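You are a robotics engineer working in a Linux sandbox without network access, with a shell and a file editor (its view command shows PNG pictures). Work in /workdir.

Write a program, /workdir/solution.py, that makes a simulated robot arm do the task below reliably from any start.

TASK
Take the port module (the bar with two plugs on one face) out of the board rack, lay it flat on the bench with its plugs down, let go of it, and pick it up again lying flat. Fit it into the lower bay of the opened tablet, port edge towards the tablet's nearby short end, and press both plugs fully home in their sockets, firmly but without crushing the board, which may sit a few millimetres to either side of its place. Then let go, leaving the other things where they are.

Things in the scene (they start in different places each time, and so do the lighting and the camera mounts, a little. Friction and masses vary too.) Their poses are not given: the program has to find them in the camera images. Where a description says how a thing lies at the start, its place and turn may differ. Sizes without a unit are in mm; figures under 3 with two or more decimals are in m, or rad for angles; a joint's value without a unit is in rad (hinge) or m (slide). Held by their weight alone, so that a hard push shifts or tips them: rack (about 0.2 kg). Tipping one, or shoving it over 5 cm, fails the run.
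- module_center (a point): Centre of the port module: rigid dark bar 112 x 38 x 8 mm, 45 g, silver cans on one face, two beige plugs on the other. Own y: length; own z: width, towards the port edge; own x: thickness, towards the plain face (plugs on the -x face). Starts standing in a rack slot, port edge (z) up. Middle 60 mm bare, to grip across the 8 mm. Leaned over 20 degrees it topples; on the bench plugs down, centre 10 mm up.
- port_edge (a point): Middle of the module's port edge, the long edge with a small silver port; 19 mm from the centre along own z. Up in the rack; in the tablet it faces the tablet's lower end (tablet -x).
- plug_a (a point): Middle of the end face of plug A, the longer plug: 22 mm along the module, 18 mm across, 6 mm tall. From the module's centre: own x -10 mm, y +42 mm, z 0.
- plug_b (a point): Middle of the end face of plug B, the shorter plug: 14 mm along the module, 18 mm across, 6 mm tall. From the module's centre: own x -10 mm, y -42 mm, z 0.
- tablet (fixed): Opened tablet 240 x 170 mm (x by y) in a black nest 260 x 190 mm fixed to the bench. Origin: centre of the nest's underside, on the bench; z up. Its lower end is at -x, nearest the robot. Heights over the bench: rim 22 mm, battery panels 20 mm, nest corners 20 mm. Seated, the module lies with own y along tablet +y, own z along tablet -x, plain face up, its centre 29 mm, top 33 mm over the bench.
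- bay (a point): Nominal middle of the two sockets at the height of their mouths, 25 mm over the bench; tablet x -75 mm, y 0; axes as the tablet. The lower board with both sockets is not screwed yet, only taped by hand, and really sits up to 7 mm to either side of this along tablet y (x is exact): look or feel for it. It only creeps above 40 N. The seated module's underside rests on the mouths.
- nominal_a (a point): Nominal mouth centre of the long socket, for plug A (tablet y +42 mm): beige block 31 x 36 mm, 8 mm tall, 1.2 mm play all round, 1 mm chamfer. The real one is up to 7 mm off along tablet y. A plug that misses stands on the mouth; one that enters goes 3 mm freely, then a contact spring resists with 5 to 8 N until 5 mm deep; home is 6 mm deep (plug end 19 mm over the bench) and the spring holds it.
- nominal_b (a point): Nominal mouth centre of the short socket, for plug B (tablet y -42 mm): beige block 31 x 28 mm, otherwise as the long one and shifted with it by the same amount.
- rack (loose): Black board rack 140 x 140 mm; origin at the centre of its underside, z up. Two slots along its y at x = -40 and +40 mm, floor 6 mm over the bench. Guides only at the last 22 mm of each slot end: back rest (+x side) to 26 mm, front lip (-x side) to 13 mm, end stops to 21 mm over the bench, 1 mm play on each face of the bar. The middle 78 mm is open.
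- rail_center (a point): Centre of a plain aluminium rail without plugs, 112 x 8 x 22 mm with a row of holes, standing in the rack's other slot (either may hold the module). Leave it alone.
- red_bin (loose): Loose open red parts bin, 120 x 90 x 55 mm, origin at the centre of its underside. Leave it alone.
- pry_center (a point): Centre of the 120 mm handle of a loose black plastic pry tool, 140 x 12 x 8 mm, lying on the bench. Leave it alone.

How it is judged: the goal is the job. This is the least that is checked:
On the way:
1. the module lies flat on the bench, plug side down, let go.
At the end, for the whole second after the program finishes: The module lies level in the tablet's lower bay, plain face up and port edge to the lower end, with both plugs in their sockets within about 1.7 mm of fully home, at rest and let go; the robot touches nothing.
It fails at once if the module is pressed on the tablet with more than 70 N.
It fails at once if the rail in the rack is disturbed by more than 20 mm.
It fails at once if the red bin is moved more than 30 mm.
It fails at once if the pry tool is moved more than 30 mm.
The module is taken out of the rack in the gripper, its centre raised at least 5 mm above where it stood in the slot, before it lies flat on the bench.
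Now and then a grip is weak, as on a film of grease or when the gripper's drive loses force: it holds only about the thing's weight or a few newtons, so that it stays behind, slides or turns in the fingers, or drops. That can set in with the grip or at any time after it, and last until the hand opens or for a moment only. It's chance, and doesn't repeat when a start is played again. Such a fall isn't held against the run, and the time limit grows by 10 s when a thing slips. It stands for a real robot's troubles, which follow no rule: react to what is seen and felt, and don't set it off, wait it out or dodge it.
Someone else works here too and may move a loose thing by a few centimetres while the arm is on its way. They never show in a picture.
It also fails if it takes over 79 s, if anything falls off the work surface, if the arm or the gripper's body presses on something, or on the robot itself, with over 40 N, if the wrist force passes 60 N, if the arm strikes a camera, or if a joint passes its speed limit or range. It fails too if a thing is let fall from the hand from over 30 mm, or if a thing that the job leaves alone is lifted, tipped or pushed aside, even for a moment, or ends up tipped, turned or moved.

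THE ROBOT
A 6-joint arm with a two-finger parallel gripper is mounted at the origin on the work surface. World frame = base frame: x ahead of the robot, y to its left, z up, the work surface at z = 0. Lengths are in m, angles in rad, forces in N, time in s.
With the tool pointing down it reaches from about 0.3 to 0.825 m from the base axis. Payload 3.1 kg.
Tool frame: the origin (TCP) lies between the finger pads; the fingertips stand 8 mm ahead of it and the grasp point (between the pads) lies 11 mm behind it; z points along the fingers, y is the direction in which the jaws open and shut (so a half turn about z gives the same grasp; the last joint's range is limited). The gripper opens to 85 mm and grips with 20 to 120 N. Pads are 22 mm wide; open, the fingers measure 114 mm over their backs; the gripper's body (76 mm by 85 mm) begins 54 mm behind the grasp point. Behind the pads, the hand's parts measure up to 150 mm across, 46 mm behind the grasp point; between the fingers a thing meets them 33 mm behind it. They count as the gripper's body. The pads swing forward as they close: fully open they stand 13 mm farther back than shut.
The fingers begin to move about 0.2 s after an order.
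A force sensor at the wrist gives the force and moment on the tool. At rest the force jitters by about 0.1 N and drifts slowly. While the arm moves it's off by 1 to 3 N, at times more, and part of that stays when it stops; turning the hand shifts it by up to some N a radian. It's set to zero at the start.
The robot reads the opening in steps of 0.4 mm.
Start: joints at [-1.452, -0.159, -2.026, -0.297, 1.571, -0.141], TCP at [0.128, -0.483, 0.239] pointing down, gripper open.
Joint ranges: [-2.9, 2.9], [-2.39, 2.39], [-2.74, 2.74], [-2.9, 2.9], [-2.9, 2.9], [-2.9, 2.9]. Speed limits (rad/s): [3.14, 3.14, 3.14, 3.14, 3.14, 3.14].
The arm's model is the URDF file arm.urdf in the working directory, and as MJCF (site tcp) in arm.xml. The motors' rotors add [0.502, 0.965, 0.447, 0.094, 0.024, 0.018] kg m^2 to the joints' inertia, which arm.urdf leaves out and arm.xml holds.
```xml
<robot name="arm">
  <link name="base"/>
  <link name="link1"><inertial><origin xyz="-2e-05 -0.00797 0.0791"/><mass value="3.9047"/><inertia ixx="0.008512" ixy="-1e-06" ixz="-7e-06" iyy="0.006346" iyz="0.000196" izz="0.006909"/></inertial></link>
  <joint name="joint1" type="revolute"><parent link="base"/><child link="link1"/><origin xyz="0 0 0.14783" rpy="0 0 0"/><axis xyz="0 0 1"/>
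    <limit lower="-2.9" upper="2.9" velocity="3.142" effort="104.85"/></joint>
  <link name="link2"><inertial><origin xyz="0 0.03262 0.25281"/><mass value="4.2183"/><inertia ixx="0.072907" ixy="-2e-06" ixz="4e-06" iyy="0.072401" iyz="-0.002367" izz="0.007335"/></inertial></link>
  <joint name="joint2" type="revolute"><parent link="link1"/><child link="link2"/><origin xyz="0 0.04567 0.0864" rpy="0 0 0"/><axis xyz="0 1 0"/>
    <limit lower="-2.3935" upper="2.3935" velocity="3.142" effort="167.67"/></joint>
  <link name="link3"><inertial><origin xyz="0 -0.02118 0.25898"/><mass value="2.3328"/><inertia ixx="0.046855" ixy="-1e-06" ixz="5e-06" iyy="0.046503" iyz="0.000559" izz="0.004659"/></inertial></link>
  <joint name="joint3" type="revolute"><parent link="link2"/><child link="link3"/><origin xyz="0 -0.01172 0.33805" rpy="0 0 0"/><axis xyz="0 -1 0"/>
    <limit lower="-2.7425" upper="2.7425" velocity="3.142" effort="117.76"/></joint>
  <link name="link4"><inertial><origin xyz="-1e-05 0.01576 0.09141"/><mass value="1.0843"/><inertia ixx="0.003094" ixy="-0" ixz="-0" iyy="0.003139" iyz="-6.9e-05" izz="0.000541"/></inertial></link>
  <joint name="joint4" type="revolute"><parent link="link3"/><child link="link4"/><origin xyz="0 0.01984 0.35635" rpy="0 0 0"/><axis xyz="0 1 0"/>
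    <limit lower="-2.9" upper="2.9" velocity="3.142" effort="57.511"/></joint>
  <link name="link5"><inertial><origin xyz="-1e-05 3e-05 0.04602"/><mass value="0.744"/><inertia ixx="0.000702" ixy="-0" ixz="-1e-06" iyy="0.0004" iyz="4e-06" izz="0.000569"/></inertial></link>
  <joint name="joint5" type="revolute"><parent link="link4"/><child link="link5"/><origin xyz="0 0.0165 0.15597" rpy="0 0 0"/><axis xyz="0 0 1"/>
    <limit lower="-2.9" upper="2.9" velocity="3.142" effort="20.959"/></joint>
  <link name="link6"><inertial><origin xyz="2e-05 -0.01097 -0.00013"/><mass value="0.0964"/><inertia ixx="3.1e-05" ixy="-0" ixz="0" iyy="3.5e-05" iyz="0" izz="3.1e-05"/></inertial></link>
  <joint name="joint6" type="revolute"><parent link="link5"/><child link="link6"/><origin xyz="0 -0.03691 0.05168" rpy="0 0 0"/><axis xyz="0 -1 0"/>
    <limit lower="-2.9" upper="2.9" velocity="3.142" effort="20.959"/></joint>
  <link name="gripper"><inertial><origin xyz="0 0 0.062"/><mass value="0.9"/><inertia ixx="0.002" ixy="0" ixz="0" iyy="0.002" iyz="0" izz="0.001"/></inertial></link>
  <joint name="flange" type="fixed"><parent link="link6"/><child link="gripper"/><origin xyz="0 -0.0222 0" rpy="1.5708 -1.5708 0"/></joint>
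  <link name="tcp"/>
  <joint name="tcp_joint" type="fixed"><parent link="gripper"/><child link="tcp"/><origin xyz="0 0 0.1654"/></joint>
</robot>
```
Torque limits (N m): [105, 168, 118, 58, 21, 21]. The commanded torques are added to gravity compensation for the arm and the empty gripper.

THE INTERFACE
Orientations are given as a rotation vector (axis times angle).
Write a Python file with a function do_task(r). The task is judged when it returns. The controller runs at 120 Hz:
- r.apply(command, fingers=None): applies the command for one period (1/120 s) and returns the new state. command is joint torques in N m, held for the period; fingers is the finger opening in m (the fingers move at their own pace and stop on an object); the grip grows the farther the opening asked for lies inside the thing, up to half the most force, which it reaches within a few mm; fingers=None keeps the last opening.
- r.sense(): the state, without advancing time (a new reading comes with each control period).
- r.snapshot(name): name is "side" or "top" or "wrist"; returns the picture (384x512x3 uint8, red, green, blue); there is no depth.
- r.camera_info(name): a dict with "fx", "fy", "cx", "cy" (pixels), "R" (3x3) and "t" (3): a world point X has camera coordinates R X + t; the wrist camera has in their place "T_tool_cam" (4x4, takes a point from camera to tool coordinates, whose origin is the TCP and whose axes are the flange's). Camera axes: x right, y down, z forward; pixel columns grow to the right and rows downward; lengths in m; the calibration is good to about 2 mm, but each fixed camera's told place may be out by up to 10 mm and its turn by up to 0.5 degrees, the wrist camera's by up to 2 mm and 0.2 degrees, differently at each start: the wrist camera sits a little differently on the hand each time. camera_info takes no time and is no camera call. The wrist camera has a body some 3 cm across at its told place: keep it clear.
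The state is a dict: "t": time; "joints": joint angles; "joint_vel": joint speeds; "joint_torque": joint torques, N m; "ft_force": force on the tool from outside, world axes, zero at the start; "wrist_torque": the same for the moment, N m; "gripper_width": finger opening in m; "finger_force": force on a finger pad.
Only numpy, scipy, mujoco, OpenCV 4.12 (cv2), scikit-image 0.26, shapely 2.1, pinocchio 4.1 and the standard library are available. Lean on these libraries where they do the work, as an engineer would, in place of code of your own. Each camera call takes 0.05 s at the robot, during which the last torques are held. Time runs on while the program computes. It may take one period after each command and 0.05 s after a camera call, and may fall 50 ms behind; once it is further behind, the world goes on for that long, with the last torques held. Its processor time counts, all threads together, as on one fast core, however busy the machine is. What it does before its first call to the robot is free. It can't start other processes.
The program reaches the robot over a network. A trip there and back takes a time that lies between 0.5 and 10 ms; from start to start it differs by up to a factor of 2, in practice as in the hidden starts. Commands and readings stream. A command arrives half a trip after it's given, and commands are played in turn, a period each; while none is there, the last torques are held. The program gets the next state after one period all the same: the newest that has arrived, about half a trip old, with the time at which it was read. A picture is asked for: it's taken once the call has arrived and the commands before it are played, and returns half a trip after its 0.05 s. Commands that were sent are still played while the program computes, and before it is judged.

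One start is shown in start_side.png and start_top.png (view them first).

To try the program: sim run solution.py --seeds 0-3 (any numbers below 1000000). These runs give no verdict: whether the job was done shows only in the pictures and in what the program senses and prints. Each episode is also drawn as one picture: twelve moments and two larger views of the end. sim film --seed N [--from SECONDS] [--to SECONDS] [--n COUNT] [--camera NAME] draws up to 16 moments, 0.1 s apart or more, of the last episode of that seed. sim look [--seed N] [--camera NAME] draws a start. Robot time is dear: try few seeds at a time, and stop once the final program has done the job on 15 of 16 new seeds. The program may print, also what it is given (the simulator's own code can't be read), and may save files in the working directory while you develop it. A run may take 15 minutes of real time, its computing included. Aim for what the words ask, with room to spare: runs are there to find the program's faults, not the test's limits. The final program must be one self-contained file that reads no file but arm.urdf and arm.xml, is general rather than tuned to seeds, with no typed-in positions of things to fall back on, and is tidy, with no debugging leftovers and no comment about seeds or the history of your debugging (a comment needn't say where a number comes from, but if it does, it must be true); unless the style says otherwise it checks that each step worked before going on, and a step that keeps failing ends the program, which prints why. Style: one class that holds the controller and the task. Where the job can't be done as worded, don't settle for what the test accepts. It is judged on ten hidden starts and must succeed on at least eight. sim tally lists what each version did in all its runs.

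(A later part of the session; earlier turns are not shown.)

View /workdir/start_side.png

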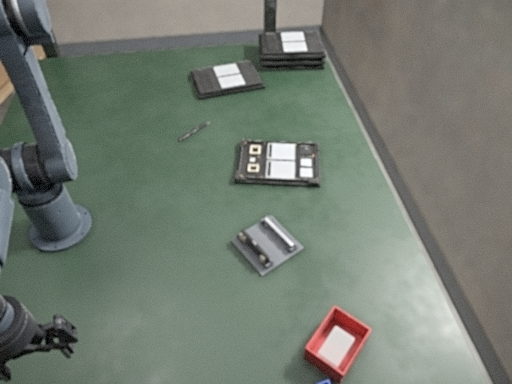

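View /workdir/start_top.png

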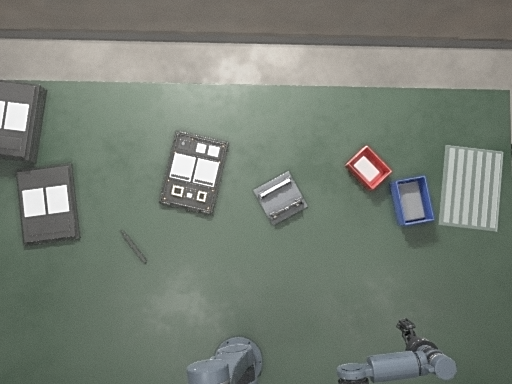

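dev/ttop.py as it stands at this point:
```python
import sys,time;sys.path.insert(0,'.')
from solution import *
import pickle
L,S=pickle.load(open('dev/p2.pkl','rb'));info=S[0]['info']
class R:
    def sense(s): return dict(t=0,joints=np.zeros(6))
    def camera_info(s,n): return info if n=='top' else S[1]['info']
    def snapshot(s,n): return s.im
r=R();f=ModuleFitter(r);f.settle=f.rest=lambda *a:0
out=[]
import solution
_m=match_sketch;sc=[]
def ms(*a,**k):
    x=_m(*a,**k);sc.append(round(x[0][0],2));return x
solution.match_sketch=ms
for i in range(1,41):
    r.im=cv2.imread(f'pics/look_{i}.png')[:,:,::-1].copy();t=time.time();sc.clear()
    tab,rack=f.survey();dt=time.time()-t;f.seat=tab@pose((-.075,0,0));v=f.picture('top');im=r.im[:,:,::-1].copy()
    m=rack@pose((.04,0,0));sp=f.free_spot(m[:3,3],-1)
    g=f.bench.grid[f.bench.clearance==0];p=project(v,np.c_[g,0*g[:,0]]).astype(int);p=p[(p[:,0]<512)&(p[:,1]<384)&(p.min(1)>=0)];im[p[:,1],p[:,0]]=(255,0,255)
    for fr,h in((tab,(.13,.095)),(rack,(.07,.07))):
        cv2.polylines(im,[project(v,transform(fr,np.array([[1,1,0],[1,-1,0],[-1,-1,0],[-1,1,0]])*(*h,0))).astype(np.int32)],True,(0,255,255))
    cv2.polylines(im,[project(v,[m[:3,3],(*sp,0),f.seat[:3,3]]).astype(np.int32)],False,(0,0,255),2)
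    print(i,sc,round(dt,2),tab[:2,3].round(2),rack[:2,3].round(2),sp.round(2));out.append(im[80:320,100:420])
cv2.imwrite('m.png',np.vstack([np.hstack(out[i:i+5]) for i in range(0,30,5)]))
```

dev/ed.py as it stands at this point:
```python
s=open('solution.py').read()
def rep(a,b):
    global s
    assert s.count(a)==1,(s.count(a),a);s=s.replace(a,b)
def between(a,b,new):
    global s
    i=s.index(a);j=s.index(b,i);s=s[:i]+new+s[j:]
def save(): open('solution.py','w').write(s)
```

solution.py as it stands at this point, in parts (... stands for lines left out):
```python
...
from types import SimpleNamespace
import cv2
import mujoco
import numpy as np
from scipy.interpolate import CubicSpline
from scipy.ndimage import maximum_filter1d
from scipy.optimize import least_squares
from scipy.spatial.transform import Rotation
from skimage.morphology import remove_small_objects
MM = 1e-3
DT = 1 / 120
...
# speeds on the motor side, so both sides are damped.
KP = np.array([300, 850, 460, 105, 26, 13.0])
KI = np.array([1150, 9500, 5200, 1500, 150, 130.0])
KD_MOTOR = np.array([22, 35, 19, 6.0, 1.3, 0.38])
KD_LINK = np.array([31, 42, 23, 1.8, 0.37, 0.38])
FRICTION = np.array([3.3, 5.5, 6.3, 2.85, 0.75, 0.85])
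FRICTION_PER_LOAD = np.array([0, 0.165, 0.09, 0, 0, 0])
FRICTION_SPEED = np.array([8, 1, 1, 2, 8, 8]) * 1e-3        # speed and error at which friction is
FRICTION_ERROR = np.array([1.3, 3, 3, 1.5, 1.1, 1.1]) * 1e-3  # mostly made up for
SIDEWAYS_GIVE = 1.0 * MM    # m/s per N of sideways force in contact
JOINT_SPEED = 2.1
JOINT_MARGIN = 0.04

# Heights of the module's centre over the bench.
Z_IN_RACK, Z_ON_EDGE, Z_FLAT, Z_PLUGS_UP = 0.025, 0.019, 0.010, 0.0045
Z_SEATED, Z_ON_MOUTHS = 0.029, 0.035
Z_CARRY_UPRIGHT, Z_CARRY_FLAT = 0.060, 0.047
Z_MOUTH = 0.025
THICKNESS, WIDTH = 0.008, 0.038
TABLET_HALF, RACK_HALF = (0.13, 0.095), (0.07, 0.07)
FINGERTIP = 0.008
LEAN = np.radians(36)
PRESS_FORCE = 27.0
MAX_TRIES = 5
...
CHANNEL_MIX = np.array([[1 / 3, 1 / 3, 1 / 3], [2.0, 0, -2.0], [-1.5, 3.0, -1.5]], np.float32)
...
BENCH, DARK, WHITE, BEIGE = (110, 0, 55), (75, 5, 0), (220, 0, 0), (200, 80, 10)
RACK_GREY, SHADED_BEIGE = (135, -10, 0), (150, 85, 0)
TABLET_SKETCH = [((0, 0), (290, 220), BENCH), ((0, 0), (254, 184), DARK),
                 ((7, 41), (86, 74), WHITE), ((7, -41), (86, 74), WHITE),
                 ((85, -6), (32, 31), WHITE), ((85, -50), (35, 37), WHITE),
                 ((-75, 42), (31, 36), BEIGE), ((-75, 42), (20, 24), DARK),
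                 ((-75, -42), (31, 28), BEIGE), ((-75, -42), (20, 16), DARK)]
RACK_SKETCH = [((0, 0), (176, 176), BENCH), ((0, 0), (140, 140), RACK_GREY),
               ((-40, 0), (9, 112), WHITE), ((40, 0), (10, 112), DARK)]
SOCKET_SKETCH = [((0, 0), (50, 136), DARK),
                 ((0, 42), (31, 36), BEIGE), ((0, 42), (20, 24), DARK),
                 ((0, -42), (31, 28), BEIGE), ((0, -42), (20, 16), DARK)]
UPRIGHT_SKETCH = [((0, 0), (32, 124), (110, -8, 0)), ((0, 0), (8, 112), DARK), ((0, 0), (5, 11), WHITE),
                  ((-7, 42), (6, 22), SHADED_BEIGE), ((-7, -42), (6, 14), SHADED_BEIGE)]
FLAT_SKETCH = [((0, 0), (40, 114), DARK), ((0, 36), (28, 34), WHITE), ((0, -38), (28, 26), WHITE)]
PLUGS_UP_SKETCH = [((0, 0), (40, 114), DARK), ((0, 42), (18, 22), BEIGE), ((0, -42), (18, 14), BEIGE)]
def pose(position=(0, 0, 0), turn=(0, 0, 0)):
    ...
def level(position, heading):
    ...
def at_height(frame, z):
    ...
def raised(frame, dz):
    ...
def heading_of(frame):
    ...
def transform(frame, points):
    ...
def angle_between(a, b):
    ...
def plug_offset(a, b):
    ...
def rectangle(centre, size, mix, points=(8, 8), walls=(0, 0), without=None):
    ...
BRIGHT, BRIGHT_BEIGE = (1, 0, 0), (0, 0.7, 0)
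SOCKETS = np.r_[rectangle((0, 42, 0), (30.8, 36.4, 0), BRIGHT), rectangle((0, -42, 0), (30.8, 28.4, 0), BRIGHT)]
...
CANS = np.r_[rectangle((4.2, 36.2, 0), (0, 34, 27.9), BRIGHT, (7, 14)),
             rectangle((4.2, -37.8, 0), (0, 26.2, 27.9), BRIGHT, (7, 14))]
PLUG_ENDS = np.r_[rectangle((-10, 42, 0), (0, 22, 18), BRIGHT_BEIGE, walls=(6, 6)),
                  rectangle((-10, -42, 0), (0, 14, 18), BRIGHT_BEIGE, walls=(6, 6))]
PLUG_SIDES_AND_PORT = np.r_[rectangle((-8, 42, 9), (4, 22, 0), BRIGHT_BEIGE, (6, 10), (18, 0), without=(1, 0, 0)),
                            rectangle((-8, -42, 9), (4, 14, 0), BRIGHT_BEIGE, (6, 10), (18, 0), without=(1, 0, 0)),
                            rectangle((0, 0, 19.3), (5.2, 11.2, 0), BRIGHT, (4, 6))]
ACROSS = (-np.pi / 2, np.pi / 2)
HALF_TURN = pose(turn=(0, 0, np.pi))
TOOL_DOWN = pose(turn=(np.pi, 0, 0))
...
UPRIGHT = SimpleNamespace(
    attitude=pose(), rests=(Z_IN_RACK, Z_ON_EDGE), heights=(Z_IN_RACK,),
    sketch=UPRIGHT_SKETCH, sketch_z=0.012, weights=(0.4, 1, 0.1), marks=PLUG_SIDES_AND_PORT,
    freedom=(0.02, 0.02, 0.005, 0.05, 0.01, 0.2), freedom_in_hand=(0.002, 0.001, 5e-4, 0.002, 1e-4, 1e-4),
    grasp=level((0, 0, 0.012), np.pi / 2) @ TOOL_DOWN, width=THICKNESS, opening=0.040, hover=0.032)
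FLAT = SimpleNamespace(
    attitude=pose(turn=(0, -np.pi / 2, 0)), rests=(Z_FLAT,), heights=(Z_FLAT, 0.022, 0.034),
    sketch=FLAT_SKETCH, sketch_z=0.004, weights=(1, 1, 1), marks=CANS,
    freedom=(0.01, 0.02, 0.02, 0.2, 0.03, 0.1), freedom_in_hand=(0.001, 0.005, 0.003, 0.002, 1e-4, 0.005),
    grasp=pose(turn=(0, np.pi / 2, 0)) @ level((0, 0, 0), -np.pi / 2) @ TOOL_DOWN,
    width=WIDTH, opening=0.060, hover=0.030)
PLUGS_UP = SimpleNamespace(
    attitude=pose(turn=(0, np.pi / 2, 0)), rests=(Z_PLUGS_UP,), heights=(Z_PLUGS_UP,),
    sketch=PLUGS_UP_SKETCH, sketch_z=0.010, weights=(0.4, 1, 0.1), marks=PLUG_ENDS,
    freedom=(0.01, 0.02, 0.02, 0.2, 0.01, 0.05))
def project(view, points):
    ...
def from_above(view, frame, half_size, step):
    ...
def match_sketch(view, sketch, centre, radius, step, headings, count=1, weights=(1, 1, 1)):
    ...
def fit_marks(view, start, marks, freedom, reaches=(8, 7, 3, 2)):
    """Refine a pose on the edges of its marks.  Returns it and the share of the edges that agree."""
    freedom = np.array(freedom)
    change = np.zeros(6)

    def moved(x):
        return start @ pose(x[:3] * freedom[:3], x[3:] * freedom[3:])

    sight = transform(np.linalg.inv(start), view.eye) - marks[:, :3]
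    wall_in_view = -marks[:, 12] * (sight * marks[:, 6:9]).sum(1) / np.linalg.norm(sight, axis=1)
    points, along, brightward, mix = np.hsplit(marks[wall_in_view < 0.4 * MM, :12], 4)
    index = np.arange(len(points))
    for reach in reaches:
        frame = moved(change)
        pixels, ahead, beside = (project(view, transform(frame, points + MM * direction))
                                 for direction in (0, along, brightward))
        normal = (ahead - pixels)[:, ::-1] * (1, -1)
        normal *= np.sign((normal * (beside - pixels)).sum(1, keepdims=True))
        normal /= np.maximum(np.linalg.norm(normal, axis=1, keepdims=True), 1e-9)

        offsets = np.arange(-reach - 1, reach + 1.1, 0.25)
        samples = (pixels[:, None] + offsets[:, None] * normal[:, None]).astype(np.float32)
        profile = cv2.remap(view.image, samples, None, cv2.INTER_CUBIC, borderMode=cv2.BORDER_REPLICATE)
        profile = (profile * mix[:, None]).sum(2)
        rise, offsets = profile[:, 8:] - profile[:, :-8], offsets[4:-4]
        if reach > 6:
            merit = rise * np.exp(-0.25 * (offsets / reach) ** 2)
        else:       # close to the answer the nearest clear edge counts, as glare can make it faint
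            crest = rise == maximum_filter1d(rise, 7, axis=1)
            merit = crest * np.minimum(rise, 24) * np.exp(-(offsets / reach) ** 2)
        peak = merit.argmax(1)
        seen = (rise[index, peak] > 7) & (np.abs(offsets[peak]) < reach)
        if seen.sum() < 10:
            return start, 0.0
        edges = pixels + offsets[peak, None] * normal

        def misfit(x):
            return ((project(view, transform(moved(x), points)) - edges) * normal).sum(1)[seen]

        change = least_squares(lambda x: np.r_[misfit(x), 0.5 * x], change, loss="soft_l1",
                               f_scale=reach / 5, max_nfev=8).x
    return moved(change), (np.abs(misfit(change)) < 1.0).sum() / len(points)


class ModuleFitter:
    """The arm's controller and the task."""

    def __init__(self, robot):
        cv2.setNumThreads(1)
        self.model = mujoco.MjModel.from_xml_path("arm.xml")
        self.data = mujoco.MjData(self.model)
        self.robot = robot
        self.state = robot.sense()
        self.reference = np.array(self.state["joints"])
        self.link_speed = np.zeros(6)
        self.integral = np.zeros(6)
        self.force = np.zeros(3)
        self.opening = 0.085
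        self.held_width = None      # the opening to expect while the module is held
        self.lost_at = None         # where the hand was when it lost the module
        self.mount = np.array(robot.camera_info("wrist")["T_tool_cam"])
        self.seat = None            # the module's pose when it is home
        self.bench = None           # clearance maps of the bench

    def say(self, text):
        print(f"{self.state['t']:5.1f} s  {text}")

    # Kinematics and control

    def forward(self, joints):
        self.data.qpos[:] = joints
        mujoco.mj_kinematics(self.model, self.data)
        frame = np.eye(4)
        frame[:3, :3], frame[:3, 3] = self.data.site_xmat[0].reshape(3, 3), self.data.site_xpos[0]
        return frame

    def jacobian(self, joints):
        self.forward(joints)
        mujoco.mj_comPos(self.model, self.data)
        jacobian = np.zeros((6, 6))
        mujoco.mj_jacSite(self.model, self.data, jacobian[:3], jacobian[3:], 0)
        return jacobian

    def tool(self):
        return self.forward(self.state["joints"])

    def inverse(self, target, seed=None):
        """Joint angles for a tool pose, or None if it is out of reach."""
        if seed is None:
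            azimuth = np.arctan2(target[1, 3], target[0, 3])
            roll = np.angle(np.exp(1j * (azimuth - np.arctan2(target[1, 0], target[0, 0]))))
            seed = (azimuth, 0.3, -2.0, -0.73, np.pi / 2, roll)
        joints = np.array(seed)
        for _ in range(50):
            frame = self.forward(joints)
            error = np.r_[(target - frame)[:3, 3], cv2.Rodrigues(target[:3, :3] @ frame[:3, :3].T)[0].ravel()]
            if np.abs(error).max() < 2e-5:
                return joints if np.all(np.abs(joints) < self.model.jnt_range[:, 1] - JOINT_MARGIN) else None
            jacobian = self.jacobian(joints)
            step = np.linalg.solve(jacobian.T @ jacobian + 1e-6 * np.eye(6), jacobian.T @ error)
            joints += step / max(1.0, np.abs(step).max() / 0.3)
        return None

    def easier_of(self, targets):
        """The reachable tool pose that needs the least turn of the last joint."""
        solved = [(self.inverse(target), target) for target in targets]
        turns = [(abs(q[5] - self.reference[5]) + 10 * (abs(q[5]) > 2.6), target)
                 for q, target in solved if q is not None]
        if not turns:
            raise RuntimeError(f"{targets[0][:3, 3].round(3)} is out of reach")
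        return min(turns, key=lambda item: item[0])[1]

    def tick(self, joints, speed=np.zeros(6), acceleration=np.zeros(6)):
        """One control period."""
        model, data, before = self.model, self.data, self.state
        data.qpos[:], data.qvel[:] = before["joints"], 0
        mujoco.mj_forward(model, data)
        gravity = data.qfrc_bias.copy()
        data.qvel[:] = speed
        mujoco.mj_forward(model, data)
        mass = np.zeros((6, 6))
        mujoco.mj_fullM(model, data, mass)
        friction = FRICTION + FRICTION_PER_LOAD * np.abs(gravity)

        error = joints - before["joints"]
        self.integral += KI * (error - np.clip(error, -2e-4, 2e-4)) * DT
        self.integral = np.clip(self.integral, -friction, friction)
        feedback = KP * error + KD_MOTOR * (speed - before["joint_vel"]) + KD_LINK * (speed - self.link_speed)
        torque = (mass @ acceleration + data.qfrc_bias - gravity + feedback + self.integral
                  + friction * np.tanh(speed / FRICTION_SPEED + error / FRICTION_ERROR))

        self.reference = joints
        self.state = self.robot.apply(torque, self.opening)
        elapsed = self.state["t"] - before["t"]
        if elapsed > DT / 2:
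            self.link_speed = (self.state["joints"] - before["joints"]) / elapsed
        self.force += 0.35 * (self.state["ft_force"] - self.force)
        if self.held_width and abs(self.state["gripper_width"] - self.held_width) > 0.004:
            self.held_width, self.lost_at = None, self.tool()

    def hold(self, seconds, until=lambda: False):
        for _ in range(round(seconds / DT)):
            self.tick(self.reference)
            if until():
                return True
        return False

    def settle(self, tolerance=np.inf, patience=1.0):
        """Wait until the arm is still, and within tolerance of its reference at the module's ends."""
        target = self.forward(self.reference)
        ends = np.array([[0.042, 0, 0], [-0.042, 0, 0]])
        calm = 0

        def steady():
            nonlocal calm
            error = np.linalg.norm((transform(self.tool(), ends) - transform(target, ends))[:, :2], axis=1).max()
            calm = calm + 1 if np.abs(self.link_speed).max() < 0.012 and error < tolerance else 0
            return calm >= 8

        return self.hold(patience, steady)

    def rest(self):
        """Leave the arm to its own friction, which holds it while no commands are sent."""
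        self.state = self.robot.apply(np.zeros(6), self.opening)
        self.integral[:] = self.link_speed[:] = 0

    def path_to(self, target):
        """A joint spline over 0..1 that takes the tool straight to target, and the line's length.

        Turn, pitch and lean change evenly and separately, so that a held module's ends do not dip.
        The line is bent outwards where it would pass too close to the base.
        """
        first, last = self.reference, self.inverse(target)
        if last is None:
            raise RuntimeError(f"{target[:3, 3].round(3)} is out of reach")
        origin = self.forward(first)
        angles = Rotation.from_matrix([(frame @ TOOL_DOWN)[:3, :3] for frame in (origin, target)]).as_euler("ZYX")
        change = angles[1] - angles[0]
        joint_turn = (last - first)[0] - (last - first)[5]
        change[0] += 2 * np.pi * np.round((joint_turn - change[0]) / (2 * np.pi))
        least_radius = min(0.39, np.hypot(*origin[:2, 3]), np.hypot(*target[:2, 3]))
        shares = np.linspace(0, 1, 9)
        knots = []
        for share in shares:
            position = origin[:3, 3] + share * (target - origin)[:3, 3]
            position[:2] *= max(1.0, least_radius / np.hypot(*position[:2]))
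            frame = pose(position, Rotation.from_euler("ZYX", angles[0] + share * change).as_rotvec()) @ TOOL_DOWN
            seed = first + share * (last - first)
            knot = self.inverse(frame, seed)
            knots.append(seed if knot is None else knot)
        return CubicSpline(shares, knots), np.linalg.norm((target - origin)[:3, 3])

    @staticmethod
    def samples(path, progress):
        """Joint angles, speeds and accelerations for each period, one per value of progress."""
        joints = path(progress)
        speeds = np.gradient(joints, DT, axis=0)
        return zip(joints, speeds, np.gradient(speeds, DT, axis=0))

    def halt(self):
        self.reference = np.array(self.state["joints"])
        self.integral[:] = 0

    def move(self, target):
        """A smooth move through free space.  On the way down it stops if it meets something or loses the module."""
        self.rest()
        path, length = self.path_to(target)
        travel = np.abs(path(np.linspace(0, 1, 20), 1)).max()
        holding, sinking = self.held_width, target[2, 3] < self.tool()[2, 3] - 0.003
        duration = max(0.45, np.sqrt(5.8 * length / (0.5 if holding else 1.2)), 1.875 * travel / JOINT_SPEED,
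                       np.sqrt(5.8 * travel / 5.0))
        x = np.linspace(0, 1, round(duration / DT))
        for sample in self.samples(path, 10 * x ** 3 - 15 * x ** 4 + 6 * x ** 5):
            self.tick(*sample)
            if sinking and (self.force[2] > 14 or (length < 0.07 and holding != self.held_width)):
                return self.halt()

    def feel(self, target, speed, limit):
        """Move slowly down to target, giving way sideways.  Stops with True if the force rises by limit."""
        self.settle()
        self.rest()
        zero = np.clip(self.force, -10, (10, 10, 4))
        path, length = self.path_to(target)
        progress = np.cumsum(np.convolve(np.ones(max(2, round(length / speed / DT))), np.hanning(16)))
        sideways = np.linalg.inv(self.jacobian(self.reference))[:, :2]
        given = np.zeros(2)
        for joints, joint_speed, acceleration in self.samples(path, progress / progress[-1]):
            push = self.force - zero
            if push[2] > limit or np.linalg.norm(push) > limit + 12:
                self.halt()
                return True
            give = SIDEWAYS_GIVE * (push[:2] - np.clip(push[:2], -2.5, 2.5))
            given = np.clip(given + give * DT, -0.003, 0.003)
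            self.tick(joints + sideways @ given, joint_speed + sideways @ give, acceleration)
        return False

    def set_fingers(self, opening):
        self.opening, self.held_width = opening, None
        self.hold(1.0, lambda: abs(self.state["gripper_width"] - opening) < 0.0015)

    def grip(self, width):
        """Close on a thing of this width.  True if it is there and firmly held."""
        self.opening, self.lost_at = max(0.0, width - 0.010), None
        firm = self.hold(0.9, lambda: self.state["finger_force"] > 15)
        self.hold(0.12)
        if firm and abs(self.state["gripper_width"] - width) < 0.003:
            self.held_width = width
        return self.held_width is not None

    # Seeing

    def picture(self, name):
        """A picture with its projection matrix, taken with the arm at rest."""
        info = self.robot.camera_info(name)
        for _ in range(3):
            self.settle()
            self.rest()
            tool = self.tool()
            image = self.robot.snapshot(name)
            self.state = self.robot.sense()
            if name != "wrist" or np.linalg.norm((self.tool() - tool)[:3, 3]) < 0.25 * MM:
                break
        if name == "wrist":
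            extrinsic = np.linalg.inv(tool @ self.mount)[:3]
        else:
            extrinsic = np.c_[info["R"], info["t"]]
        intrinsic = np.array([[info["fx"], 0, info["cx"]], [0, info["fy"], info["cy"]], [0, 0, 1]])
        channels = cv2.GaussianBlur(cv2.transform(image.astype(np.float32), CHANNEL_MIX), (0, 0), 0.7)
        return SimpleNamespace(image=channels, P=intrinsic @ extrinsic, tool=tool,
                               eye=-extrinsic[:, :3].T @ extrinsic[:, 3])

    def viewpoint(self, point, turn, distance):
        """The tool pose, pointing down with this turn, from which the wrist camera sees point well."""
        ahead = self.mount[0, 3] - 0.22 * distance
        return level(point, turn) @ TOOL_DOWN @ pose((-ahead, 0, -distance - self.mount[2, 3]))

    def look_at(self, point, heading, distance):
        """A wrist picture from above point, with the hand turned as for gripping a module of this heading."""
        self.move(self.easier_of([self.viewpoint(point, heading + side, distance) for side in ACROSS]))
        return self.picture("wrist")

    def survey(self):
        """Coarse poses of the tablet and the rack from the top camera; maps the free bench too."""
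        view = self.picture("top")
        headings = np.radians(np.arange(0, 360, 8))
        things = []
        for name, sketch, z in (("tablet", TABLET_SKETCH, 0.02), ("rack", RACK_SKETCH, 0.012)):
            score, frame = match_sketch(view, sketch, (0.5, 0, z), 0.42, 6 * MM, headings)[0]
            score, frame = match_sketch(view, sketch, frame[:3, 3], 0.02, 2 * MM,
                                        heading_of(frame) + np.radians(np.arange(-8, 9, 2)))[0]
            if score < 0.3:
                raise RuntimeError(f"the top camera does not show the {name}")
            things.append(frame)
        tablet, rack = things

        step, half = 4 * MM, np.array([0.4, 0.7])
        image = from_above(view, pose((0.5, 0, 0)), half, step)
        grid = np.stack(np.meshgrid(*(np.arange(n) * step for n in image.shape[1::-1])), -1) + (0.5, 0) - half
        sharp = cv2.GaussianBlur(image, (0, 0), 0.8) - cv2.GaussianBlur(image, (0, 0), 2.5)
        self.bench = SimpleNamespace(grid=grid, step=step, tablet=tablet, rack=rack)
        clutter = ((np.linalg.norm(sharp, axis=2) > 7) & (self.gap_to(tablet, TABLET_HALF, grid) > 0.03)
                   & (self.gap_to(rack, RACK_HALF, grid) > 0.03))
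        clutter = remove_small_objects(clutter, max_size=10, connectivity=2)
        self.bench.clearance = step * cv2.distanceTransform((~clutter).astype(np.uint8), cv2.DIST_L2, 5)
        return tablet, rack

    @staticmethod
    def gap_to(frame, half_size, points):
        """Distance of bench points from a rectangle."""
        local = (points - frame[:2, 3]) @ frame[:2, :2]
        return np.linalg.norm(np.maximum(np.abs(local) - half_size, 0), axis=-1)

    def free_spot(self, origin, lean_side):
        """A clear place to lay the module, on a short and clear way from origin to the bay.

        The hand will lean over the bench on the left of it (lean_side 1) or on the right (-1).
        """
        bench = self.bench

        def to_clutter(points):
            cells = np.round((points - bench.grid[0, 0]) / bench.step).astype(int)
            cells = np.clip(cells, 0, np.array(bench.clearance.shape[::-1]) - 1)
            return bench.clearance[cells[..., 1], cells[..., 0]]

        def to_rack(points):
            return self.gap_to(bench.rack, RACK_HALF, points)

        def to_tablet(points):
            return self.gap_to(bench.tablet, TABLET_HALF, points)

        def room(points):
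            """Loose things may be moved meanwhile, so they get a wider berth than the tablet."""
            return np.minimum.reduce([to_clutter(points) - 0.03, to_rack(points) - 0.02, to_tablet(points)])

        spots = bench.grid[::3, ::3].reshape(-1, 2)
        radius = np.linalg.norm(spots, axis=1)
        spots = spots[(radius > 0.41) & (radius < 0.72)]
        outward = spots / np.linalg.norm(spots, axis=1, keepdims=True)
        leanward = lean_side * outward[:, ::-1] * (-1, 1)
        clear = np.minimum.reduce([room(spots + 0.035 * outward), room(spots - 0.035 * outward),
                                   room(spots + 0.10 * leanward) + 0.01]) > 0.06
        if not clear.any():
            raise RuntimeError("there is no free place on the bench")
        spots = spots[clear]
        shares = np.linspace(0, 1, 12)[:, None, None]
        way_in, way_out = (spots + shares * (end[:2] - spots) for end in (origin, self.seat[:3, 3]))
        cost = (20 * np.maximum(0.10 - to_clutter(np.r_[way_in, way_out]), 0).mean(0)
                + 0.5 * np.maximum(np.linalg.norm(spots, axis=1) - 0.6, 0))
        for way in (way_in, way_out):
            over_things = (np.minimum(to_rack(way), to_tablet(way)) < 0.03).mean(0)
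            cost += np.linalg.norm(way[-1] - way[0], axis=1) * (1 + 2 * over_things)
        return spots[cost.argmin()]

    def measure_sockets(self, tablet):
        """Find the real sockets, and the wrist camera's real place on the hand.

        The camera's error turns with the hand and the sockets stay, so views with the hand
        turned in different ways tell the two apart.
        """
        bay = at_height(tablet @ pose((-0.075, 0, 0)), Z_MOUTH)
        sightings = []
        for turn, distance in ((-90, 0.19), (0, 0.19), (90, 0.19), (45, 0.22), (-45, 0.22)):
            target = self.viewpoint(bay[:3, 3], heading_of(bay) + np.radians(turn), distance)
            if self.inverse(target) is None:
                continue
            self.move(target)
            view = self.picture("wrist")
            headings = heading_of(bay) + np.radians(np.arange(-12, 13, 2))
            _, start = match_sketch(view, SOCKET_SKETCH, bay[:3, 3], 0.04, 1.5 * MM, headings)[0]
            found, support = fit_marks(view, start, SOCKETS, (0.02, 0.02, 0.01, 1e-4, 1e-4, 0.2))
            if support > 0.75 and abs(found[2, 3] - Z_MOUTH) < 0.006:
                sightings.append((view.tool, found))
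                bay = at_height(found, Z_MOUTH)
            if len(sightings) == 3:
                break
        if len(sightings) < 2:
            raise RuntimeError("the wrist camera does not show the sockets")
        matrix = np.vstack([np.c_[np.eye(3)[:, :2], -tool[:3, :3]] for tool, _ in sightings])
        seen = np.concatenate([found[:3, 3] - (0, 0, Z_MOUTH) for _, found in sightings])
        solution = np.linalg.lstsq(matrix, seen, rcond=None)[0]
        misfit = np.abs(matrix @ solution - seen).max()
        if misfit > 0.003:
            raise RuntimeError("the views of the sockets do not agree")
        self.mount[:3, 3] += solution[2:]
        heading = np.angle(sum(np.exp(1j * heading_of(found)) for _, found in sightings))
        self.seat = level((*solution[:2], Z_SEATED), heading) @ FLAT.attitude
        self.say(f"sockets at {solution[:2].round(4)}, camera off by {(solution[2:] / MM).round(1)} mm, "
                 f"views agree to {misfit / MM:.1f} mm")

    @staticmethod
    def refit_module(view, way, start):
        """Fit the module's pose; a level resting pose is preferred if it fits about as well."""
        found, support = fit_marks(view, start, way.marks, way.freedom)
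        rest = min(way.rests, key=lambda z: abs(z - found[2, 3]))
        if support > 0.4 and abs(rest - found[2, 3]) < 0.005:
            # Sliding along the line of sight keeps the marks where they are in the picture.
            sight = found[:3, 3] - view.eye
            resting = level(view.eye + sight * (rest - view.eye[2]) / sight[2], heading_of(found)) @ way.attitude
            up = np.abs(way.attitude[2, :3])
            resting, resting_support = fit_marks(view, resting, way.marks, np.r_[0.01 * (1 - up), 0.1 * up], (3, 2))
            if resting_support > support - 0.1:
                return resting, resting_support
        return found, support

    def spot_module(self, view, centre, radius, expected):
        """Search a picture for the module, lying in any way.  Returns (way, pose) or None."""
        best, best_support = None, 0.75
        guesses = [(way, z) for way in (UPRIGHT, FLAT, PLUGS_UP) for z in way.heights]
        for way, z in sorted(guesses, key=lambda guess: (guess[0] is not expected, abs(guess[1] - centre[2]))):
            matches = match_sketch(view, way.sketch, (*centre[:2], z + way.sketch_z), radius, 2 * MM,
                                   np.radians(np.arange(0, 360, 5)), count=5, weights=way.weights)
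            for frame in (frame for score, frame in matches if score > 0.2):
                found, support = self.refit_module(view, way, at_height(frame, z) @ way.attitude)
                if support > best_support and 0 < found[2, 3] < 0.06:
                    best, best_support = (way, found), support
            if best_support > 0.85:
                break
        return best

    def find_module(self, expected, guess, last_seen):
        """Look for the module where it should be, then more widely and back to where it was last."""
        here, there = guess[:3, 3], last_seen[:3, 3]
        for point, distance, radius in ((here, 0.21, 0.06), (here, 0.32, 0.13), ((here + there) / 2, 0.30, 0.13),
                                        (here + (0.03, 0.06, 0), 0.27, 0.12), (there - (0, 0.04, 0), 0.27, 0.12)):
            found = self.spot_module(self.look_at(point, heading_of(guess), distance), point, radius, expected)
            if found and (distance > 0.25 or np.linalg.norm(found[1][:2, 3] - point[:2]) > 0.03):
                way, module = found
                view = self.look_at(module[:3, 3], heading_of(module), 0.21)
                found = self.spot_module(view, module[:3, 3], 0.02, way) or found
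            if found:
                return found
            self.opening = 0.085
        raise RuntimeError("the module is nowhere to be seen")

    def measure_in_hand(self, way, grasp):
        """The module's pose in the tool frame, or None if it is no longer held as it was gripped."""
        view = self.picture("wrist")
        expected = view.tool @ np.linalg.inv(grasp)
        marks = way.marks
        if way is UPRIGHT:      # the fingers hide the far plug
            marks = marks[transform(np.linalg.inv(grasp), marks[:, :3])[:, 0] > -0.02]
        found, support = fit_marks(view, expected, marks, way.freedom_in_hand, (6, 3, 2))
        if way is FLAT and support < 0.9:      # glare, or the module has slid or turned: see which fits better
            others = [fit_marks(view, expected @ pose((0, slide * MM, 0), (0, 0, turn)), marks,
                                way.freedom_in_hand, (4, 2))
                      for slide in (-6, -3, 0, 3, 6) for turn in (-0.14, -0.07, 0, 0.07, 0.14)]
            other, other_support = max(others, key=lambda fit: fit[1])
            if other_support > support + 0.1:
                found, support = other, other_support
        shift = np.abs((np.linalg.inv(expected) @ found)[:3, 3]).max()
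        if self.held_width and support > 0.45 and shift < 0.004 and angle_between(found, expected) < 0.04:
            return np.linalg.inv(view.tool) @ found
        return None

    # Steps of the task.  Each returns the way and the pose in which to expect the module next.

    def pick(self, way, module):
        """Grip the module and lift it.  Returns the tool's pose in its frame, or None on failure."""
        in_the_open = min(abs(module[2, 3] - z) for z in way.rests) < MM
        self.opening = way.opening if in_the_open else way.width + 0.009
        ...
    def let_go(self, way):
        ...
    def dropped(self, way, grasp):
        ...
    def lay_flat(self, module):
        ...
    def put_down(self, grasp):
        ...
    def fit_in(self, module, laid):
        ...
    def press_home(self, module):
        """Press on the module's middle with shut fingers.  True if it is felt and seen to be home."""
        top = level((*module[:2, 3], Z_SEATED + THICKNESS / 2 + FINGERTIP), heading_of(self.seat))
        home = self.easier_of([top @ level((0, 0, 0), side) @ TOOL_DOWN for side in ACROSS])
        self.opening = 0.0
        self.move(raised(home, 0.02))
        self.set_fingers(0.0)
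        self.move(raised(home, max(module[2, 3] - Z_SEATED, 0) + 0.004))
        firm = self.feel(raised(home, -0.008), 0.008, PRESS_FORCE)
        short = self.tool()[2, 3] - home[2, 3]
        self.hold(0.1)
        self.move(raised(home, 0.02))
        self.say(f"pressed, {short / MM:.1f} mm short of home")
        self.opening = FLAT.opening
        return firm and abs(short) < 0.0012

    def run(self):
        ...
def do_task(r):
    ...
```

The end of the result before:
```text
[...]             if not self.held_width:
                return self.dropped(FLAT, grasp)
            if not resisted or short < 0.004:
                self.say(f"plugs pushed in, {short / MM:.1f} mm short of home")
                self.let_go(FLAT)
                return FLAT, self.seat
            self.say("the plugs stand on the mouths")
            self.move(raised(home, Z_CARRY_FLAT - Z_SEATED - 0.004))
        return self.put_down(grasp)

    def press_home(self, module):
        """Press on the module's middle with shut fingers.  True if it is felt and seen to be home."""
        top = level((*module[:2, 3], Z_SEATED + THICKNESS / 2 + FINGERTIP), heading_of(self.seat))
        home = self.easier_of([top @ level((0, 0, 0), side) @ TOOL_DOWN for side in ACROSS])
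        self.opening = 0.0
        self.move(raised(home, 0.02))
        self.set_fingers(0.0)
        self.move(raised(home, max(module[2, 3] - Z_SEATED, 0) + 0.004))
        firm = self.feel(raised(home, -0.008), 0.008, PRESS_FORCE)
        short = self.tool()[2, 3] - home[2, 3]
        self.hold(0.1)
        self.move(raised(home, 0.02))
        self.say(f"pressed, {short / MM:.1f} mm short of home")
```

```bash
cd /workdir; python dev/ttop.py | sed 's/\] [0-9.]* \[/] [/' > dev/a.txt; cat > dev/edit11.py <<'E'
from ed import *
rep('(0.5, 0, z), 0.42,','(0.5, 0, z), 0.50,')
between('FRICTION_SPEED = ','SIDEWAYS_GIVE','''# The speed, or at rest the error, at which most of the friction is made up for.
FRICTION_SPEED = np.array([8, 1, 1, 2, 8, 8]) * 1e-3
FRICTION_ERROR = np.array([1.3, 3, 3, 1.5, 1.1, 1.1]) * 1e-3
''')
rep('True if it is felt and seen to be home.','True if it is felt to be home.')
rep('    # Steps of the task.  Each returns the way and the pose in which to expect the module next.','    # The task.  The steps that move the module return the way and the pose to expect it in next.')
rep('''    def halt(self):
''','''    def halt(self):
        """Stop where the arm is, so that it does not push on."""
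''')
rep('''        x = np.linspace(0, 1, round(duration / DT))
''','''        x = np.linspace(0, 1, round(duration / DT))     # minimum jerk: peak speed 1.875, acceleration 5.8
''')
save()
E
PYTHONPATH=dev python dev/edit11.py; python dev/ttop.py | sed 's/\] [0-9.]* \[/] [/' > dev/b.txt; python - <<'E'
import re,numpy as np
A,B=[np.array([[float(x) for x in re.findall(r'-?\d+\.?\d*',l)] for l in open(f'/workdir/dev/{n}.txt')]) for n in 'ab']
print(np.abs(A-B)[:,5:9].max(),B[:,1:5].min(0))
E
sim run solution.py --seeds 2000-2015 | grep -v drawn
```

```text
0.010000000000000009 [0.79 0.82 0.54 0.57]
seed 2000: ran (32.18 s, 1.3 s of it while the program computed)
  peaks (forces smoothed over 0.04 s; joint_speed as a share of its limit): {'wrist_N': 25.84, 'joint_speed': 0.69}
  printed:
      6.9 s  sockets at [0.4894 0.0997], camera off by [ 0.2 -0.7  1.3] mm, views agree to 0.1 mm
     16.1 s  laid the module down
     25.5 s  plugs pushed in, -0.4 mm short of home
     29.9 s  pressed, -0.2 mm short of home
     30.6 s  the module is seated
seed 2001: ran (33.15 s, 1.32 s of it while the program computed)
  peaks (forces smoothed over 0.04 s; joint_speed as a share of its limit): {'wrist_N': 25.34, 'joint_speed': 0.68}
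  printed:
      7.9 s  sockets at [0.5736 0.1033], camera off by [1.7 0.4 1.3] mm, views agree to 0.1 mm
     19.1 s  laid the module down
     26.2 s  plugs pushed in, -1.0 mm short of home
     30.9 s  pressed, -0.2 mm short of home
     31.6 s  the module is seated
seed 2002: ran (31.3 s, 1.26 s of it while the program computed)
  peaks (forces smoothed over 0.04 s; joint_speed as a share of its limit): {'wrist_N': 26.74, 'joint_speed': 0.68}
  printed:
      8.4 s  sockets at [0.5017 0.1959], camera off by [-0.5 -0.4  0.8] mm, views agree to 0.2 mm
     17.1 s  laid the module down
     24.7 s  plugs pushed in, -0.2 mm short of home
     29.1 s  pressed, -0.2 mm short of home
     29.7 s  the module is seated
seed 2003: ran (33.64 s, 1.31 s of it while the program computed)
  peaks (forces smoothed over 0.04 s; joint_speed as a share of its limit): {'wrist_N': 26.49, 'joint_speed': 0.68}
  printed:
      7.5 s  sockets at [0.4356 0.2674], camera off by [ 1.2 -0.  -0.7] mm, views agree to 0.2 mm
     17.2 s  laid the module down
     26.9 s  plugs pushed in, -0.2 mm short of home
     31.4 s  pressed, -0.2 mm short of home
     32.1 s  the module is seated
seed 2004: ran (33.57 s, 1.23 s of it while the program computed)
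  peaks (forces smoothed over 0.04 s; joint_speed as a share of its limit): {'wrist_N': 25.98, 'joint_speed': 0.68}
  printed:
      7.5 s  sockets at [0.4322 0.084 ], camera off by [-0.  -0.  -0.5] mm, views agree to 0.1 mm
     18.3 s  laid the module down
     26.8 s  plugs pushed in, -0.2 mm short of home
     31.3 s  pressed, -0.2 mm short of home
     32.0 s  the module is seated
seed 2005: ran (31.53 s, 1.46 s of it while the program computed)
  peaks (forces smoothed over 0.04 s; joint_speed as a share of its limit): {'wrist_N': 27.74, 'joint_speed': 0.68}
  printed:
      7.3 s  sockets at [0.4411 0.1221], camera off by [-0.3 -2.2  0.7] mm, views agree to 0.2 mm
     17.3 s  laid the module down
     24.8 s  plugs pushed in, -0.1 mm short of home
     29.3 s  pressed, -0.3 mm short of home
     30.0 s  the module is seated
seed 2006: ran (33.08 s, 1.27 s of it while the program computed)
  peaks (forces smoothed over 0.04 s; joint_speed as a share of its limit): {'wrist_N': 25.75, 'joint_speed': 0.69}
  printed:
      7.4 s  sockets at [0.5881 0.2737], camera off by [0.9 0.3 1.2] mm, views agree to 0.1 mm
     17.6 s  laid the module down
     26.3 s  plugs pushed in, 0.2 mm short of home
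     30.8 s  pressed, -0.2 mm short of home
     31.5 s  the module is seated
seed 2007: ran (30.66 s, 1.23 s of it while the program computed)
  peaks (forces smoothed over 0.04 s; joint_speed as a share of its limit): {'wrist_N': 27.0, 'joint_speed': 0.68}
  printed:
      7.2 s  sockets at [0.4572 0.2321], camera off by [ 1.1 -2.2  0.3] mm, views agree to 0.2 mm
     16.5 s  laid the module down
     23.9 s  plugs pushed in, -0.2 mm short of home
     28.4 s  pressed, -0.2 mm short of home
     29.1 s  the module is seated
seed 2008: ran (31.13 s, 1.27 s of it while the program computed)
  peaks (forces smoothed over 0.04 s; joint_speed as a share of its limit): {'wrist_N': 26.6, 'joint_speed': 0.68}
  printed:
      7.2 s  sockets at [0.6004 0.1938], camera off by [ 1.7 -0.9  1.6] mm, views agree to 0.2 mm
     17.1 s  laid the module down
     24.4 s  plugs pushed in, 0.0 mm short of home
     28.9 s  pressed, -0.2 mm short of home
     29.6 s  the module is seated
seed 2009: ran (34.69 s, 1.21 s of it while the program computed)
  peaks (forces smoothed over 0.04 s; joint_speed as a share of its limit): {'wrist_N': 26.76, 'joint_speed': 0.68}
  printed:
      9.0 s  sockets at [0.4081 0.2697], camera off by [ 1.6 -1.1  1.2] mm, views agree to 0.2 mm
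     18.8 s  laid the module down
     27.9 s  plugs pushed in, -0.2 mm short of home
     32.4 s  pressed, -0.2 mm short of home
     33.1 s  the module is seated
seed 2010: ran (34.89 s, 1.24 s of it while the program computed)
  peaks (forces smoothed over 0.04 s; joint_speed as a share of its limit): {'wrist_N': 27.16, 'joint_speed': 0.68}
  printed:
      8.8 s  sockets at [0.3884 0.2249], camera off by [ 1.  -0.9  0.5] mm, views agree to 0.1 mm
     18.9 s  laid the module down
     28.1 s  plugs pushed in, -0.4 mm short of home
     32.6 s  pressed, -0.2 mm short of home
     33.3 s  the module is seated
seed 2011: ran (32.52 s, 1.27 s of it while the program computed)
  peaks (forces smoothed over 0.04 s; joint_speed as a share of its limit): {'wrist_N': 27.39, 'joint_speed': 0.69}
  printed:
      7.5 s  sockets at [0.4268 0.1971], camera off by [-0.9 -1.7  0.3] mm, views agree to 0.2 mm
     17.4 s  laid the module down
     25.8 s  plugs pushed in, -0.1 mm short of home
     30.2 s  pressed, -0.2 mm short of home
     30.9 s  the module is seated
seed 2012: ran (31.15 s, 1.32 s of it while the program computed)
  peaks (forces smoothed over 0.04 s; joint_speed as a share of its limit): {'wrist_N': 26.5, 'joint_speed': 0.68}
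  printed:
      8.1 s  sockets at [0.5154 0.1437], camera off by [ 0.9 -0.9  2.3] mm, views agree to 0.1 mm
     17.1 s  laid the module down
     24.5 s  plugs pushed in, -0.2 mm short of home
     28.9 s  pressed, -0.2 mm short of home
     29.6 s  the module is seated
seed 2013: ran (31.55 s, 1.29 s of it while the program computed)
  peaks (forces smoothed over 0.04 s; joint_speed as a share of its limit): {'wrist_N': 25.1, 'joint_speed': 0.69}
  printed:
      6.8 s  sockets at [0.4957 0.1281], camera off by [-0.9 -1.1  0.1] mm, views agree to 0.2 mm
     17.3 s  laid the module down
     24.6 s  plugs pushed in, -2.4 mm short of home
     29.3 s  pressed, -0.2 mm short of home
     30.0 s  the module is seated
seed 2014: ran (32.02 s, 1.29 s of it while the program computed)
  peaks (forces smoothed over 0.04 s; joint_speed as a share of its limit): {'wrist_N': 25.6, 'joint_speed': 0.68}
  printed:
      8.0 s  sockets at [0.6268 0.1462], camera off by [ 0.3 -1.5 -1.1] mm, views agree to 0.1 mm
     18.2 s  laid the module down
     25.3 s  plugs pushed in, -0.2 mm short of home
     29.8 s  pressed, -0.2 mm short of home
     30.5 s  the module is seated
seed 2015: ran (34.2 s, 1.33 s of it while the program computed)
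  peaks (forces smoothed over 0.04 s; joint_speed as a share of its limit): {'wrist_N': 26.38, 'joint_speed': 0.68}
  printed:
      6.8 s  sockets at [0.4795 0.1015], camera off by [ 1.2 -0.   1.5] mm, views agree to 0.1 mm
     18.0 s  laid the module down
     27.3 s  plugs pushed in, -0.1 mm short of home
     31.8 s  pressed, -0.2 mm short of home
     32.6 s  the module is seated
16 run
```

```bash
cd /workdir; python - <<'E'
import cv2,glob,numpy as np
T=[]
for s in range(2000,2016):
    im=cv2.imread(glob.glob(f'pics/film_*_{s}.png')[0]);a=im[675:1025,180:480];b=cv2.resize(im[675+110:675+350,600+130:600+520],None,fx=300/390,fy=300/390)
    t=np.vstack([a[:300],b]);cv2.putText(t,str(s),(3,15),0,.5,(0,255,255));T.append(t)
T+=[T[0]*0]*2
cv2.imwrite('m.png',np.vstack([np.hstack(T[i:i+6]) for i in(0,6,12)]))
E
sim tally | tail -30
```

View /workdir/m.png

```text
versions 1-3: 3 runs
version 4, dev/run.py: 5 runs, on seeds 0-4; peak wrist force 35 N, highest fall 0 mm, largest shift of a thing to be left alone 4 mm
version 5, dev/run.py: 2 runs, on seeds 3-4; peak wrist force 6 N, highest fall 0 mm, largest shift of a thing to be left alone 0 mm
version 6, dev/run.py: 4 runs, on seeds 5-8; peak wrist force 27 N, highest fall 4 mm, largest shift of a thing to be left alone 0 mm
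version 7, dev/run.py: 6 runs, on seeds 9-14; peak wrist force 27 N, highest fall 19 mm, largest shift of a thing to be left alone 8 mm
version 8, dev/run.py: 1 runs, on seeds 9; peak wrist force 26 N, highest fall 6 mm, largest shift of a thing to be left alone 1 mm
version 9, dev/run.py: 6 runs, on seeds 15-20; peak wrist force 60 N, highest fall 10 mm, largest shift of a thing to be left alone 0 mm
version 10, dev/run.py: 3 runs, on seeds 15-16,19; peak wrist force 28 N, highest fall 6 mm, largest shift of a thing to be left alone 0 mm
version 11, dev/run.py: 8 runs, on seeds 100-107; peak wrist force 27 N, highest fall 0 mm, largest shift of a thing to be left alone 37 mm
version 12, dev/run.py: 10 runs, on seeds 102,105,108-115; peak wrist force 28 N, highest fall 1 mm, largest shift of a thing to be left alone 78 mm
version 13, dev/run.py: 9 runs, on seeds 109-110,116-122; peak wrist force 27 N, highest fall 0 mm, largest shift of a thing to be left alone 0 mm
version 14, dev/run.py: 3 runs, on seeds 123-125; peak wrist force 27 N, highest fall 0 mm, largest shift of a thing to be left alone 0 mm
version 15, solution.py as it stands: 16 runs, on seeds 2000-2015; peak wrist force 28 N, highest fall 0 mm, largest shift of a thing to be left alone 0 mm
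```

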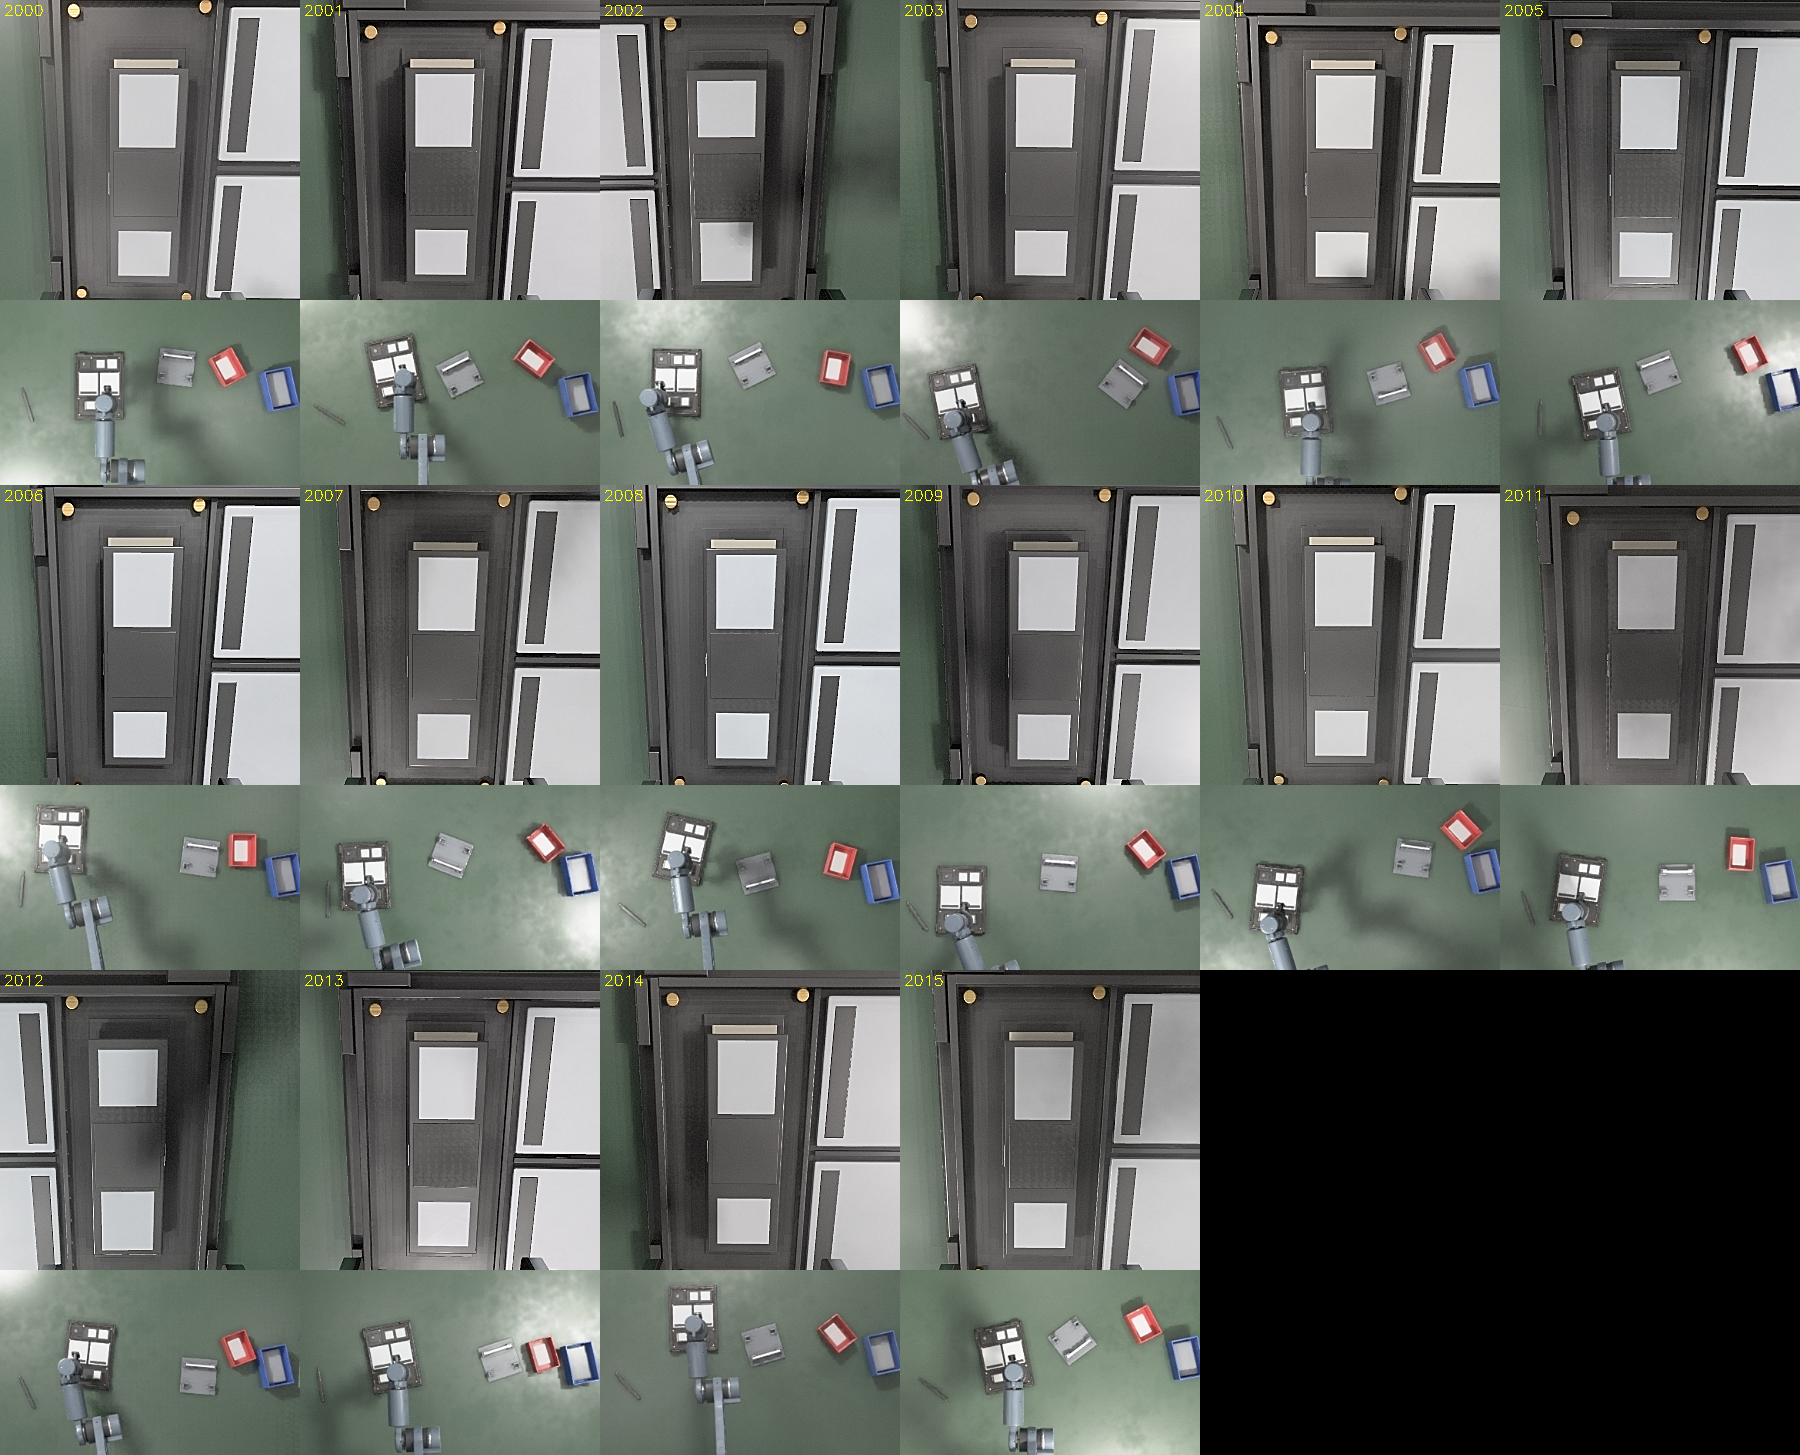

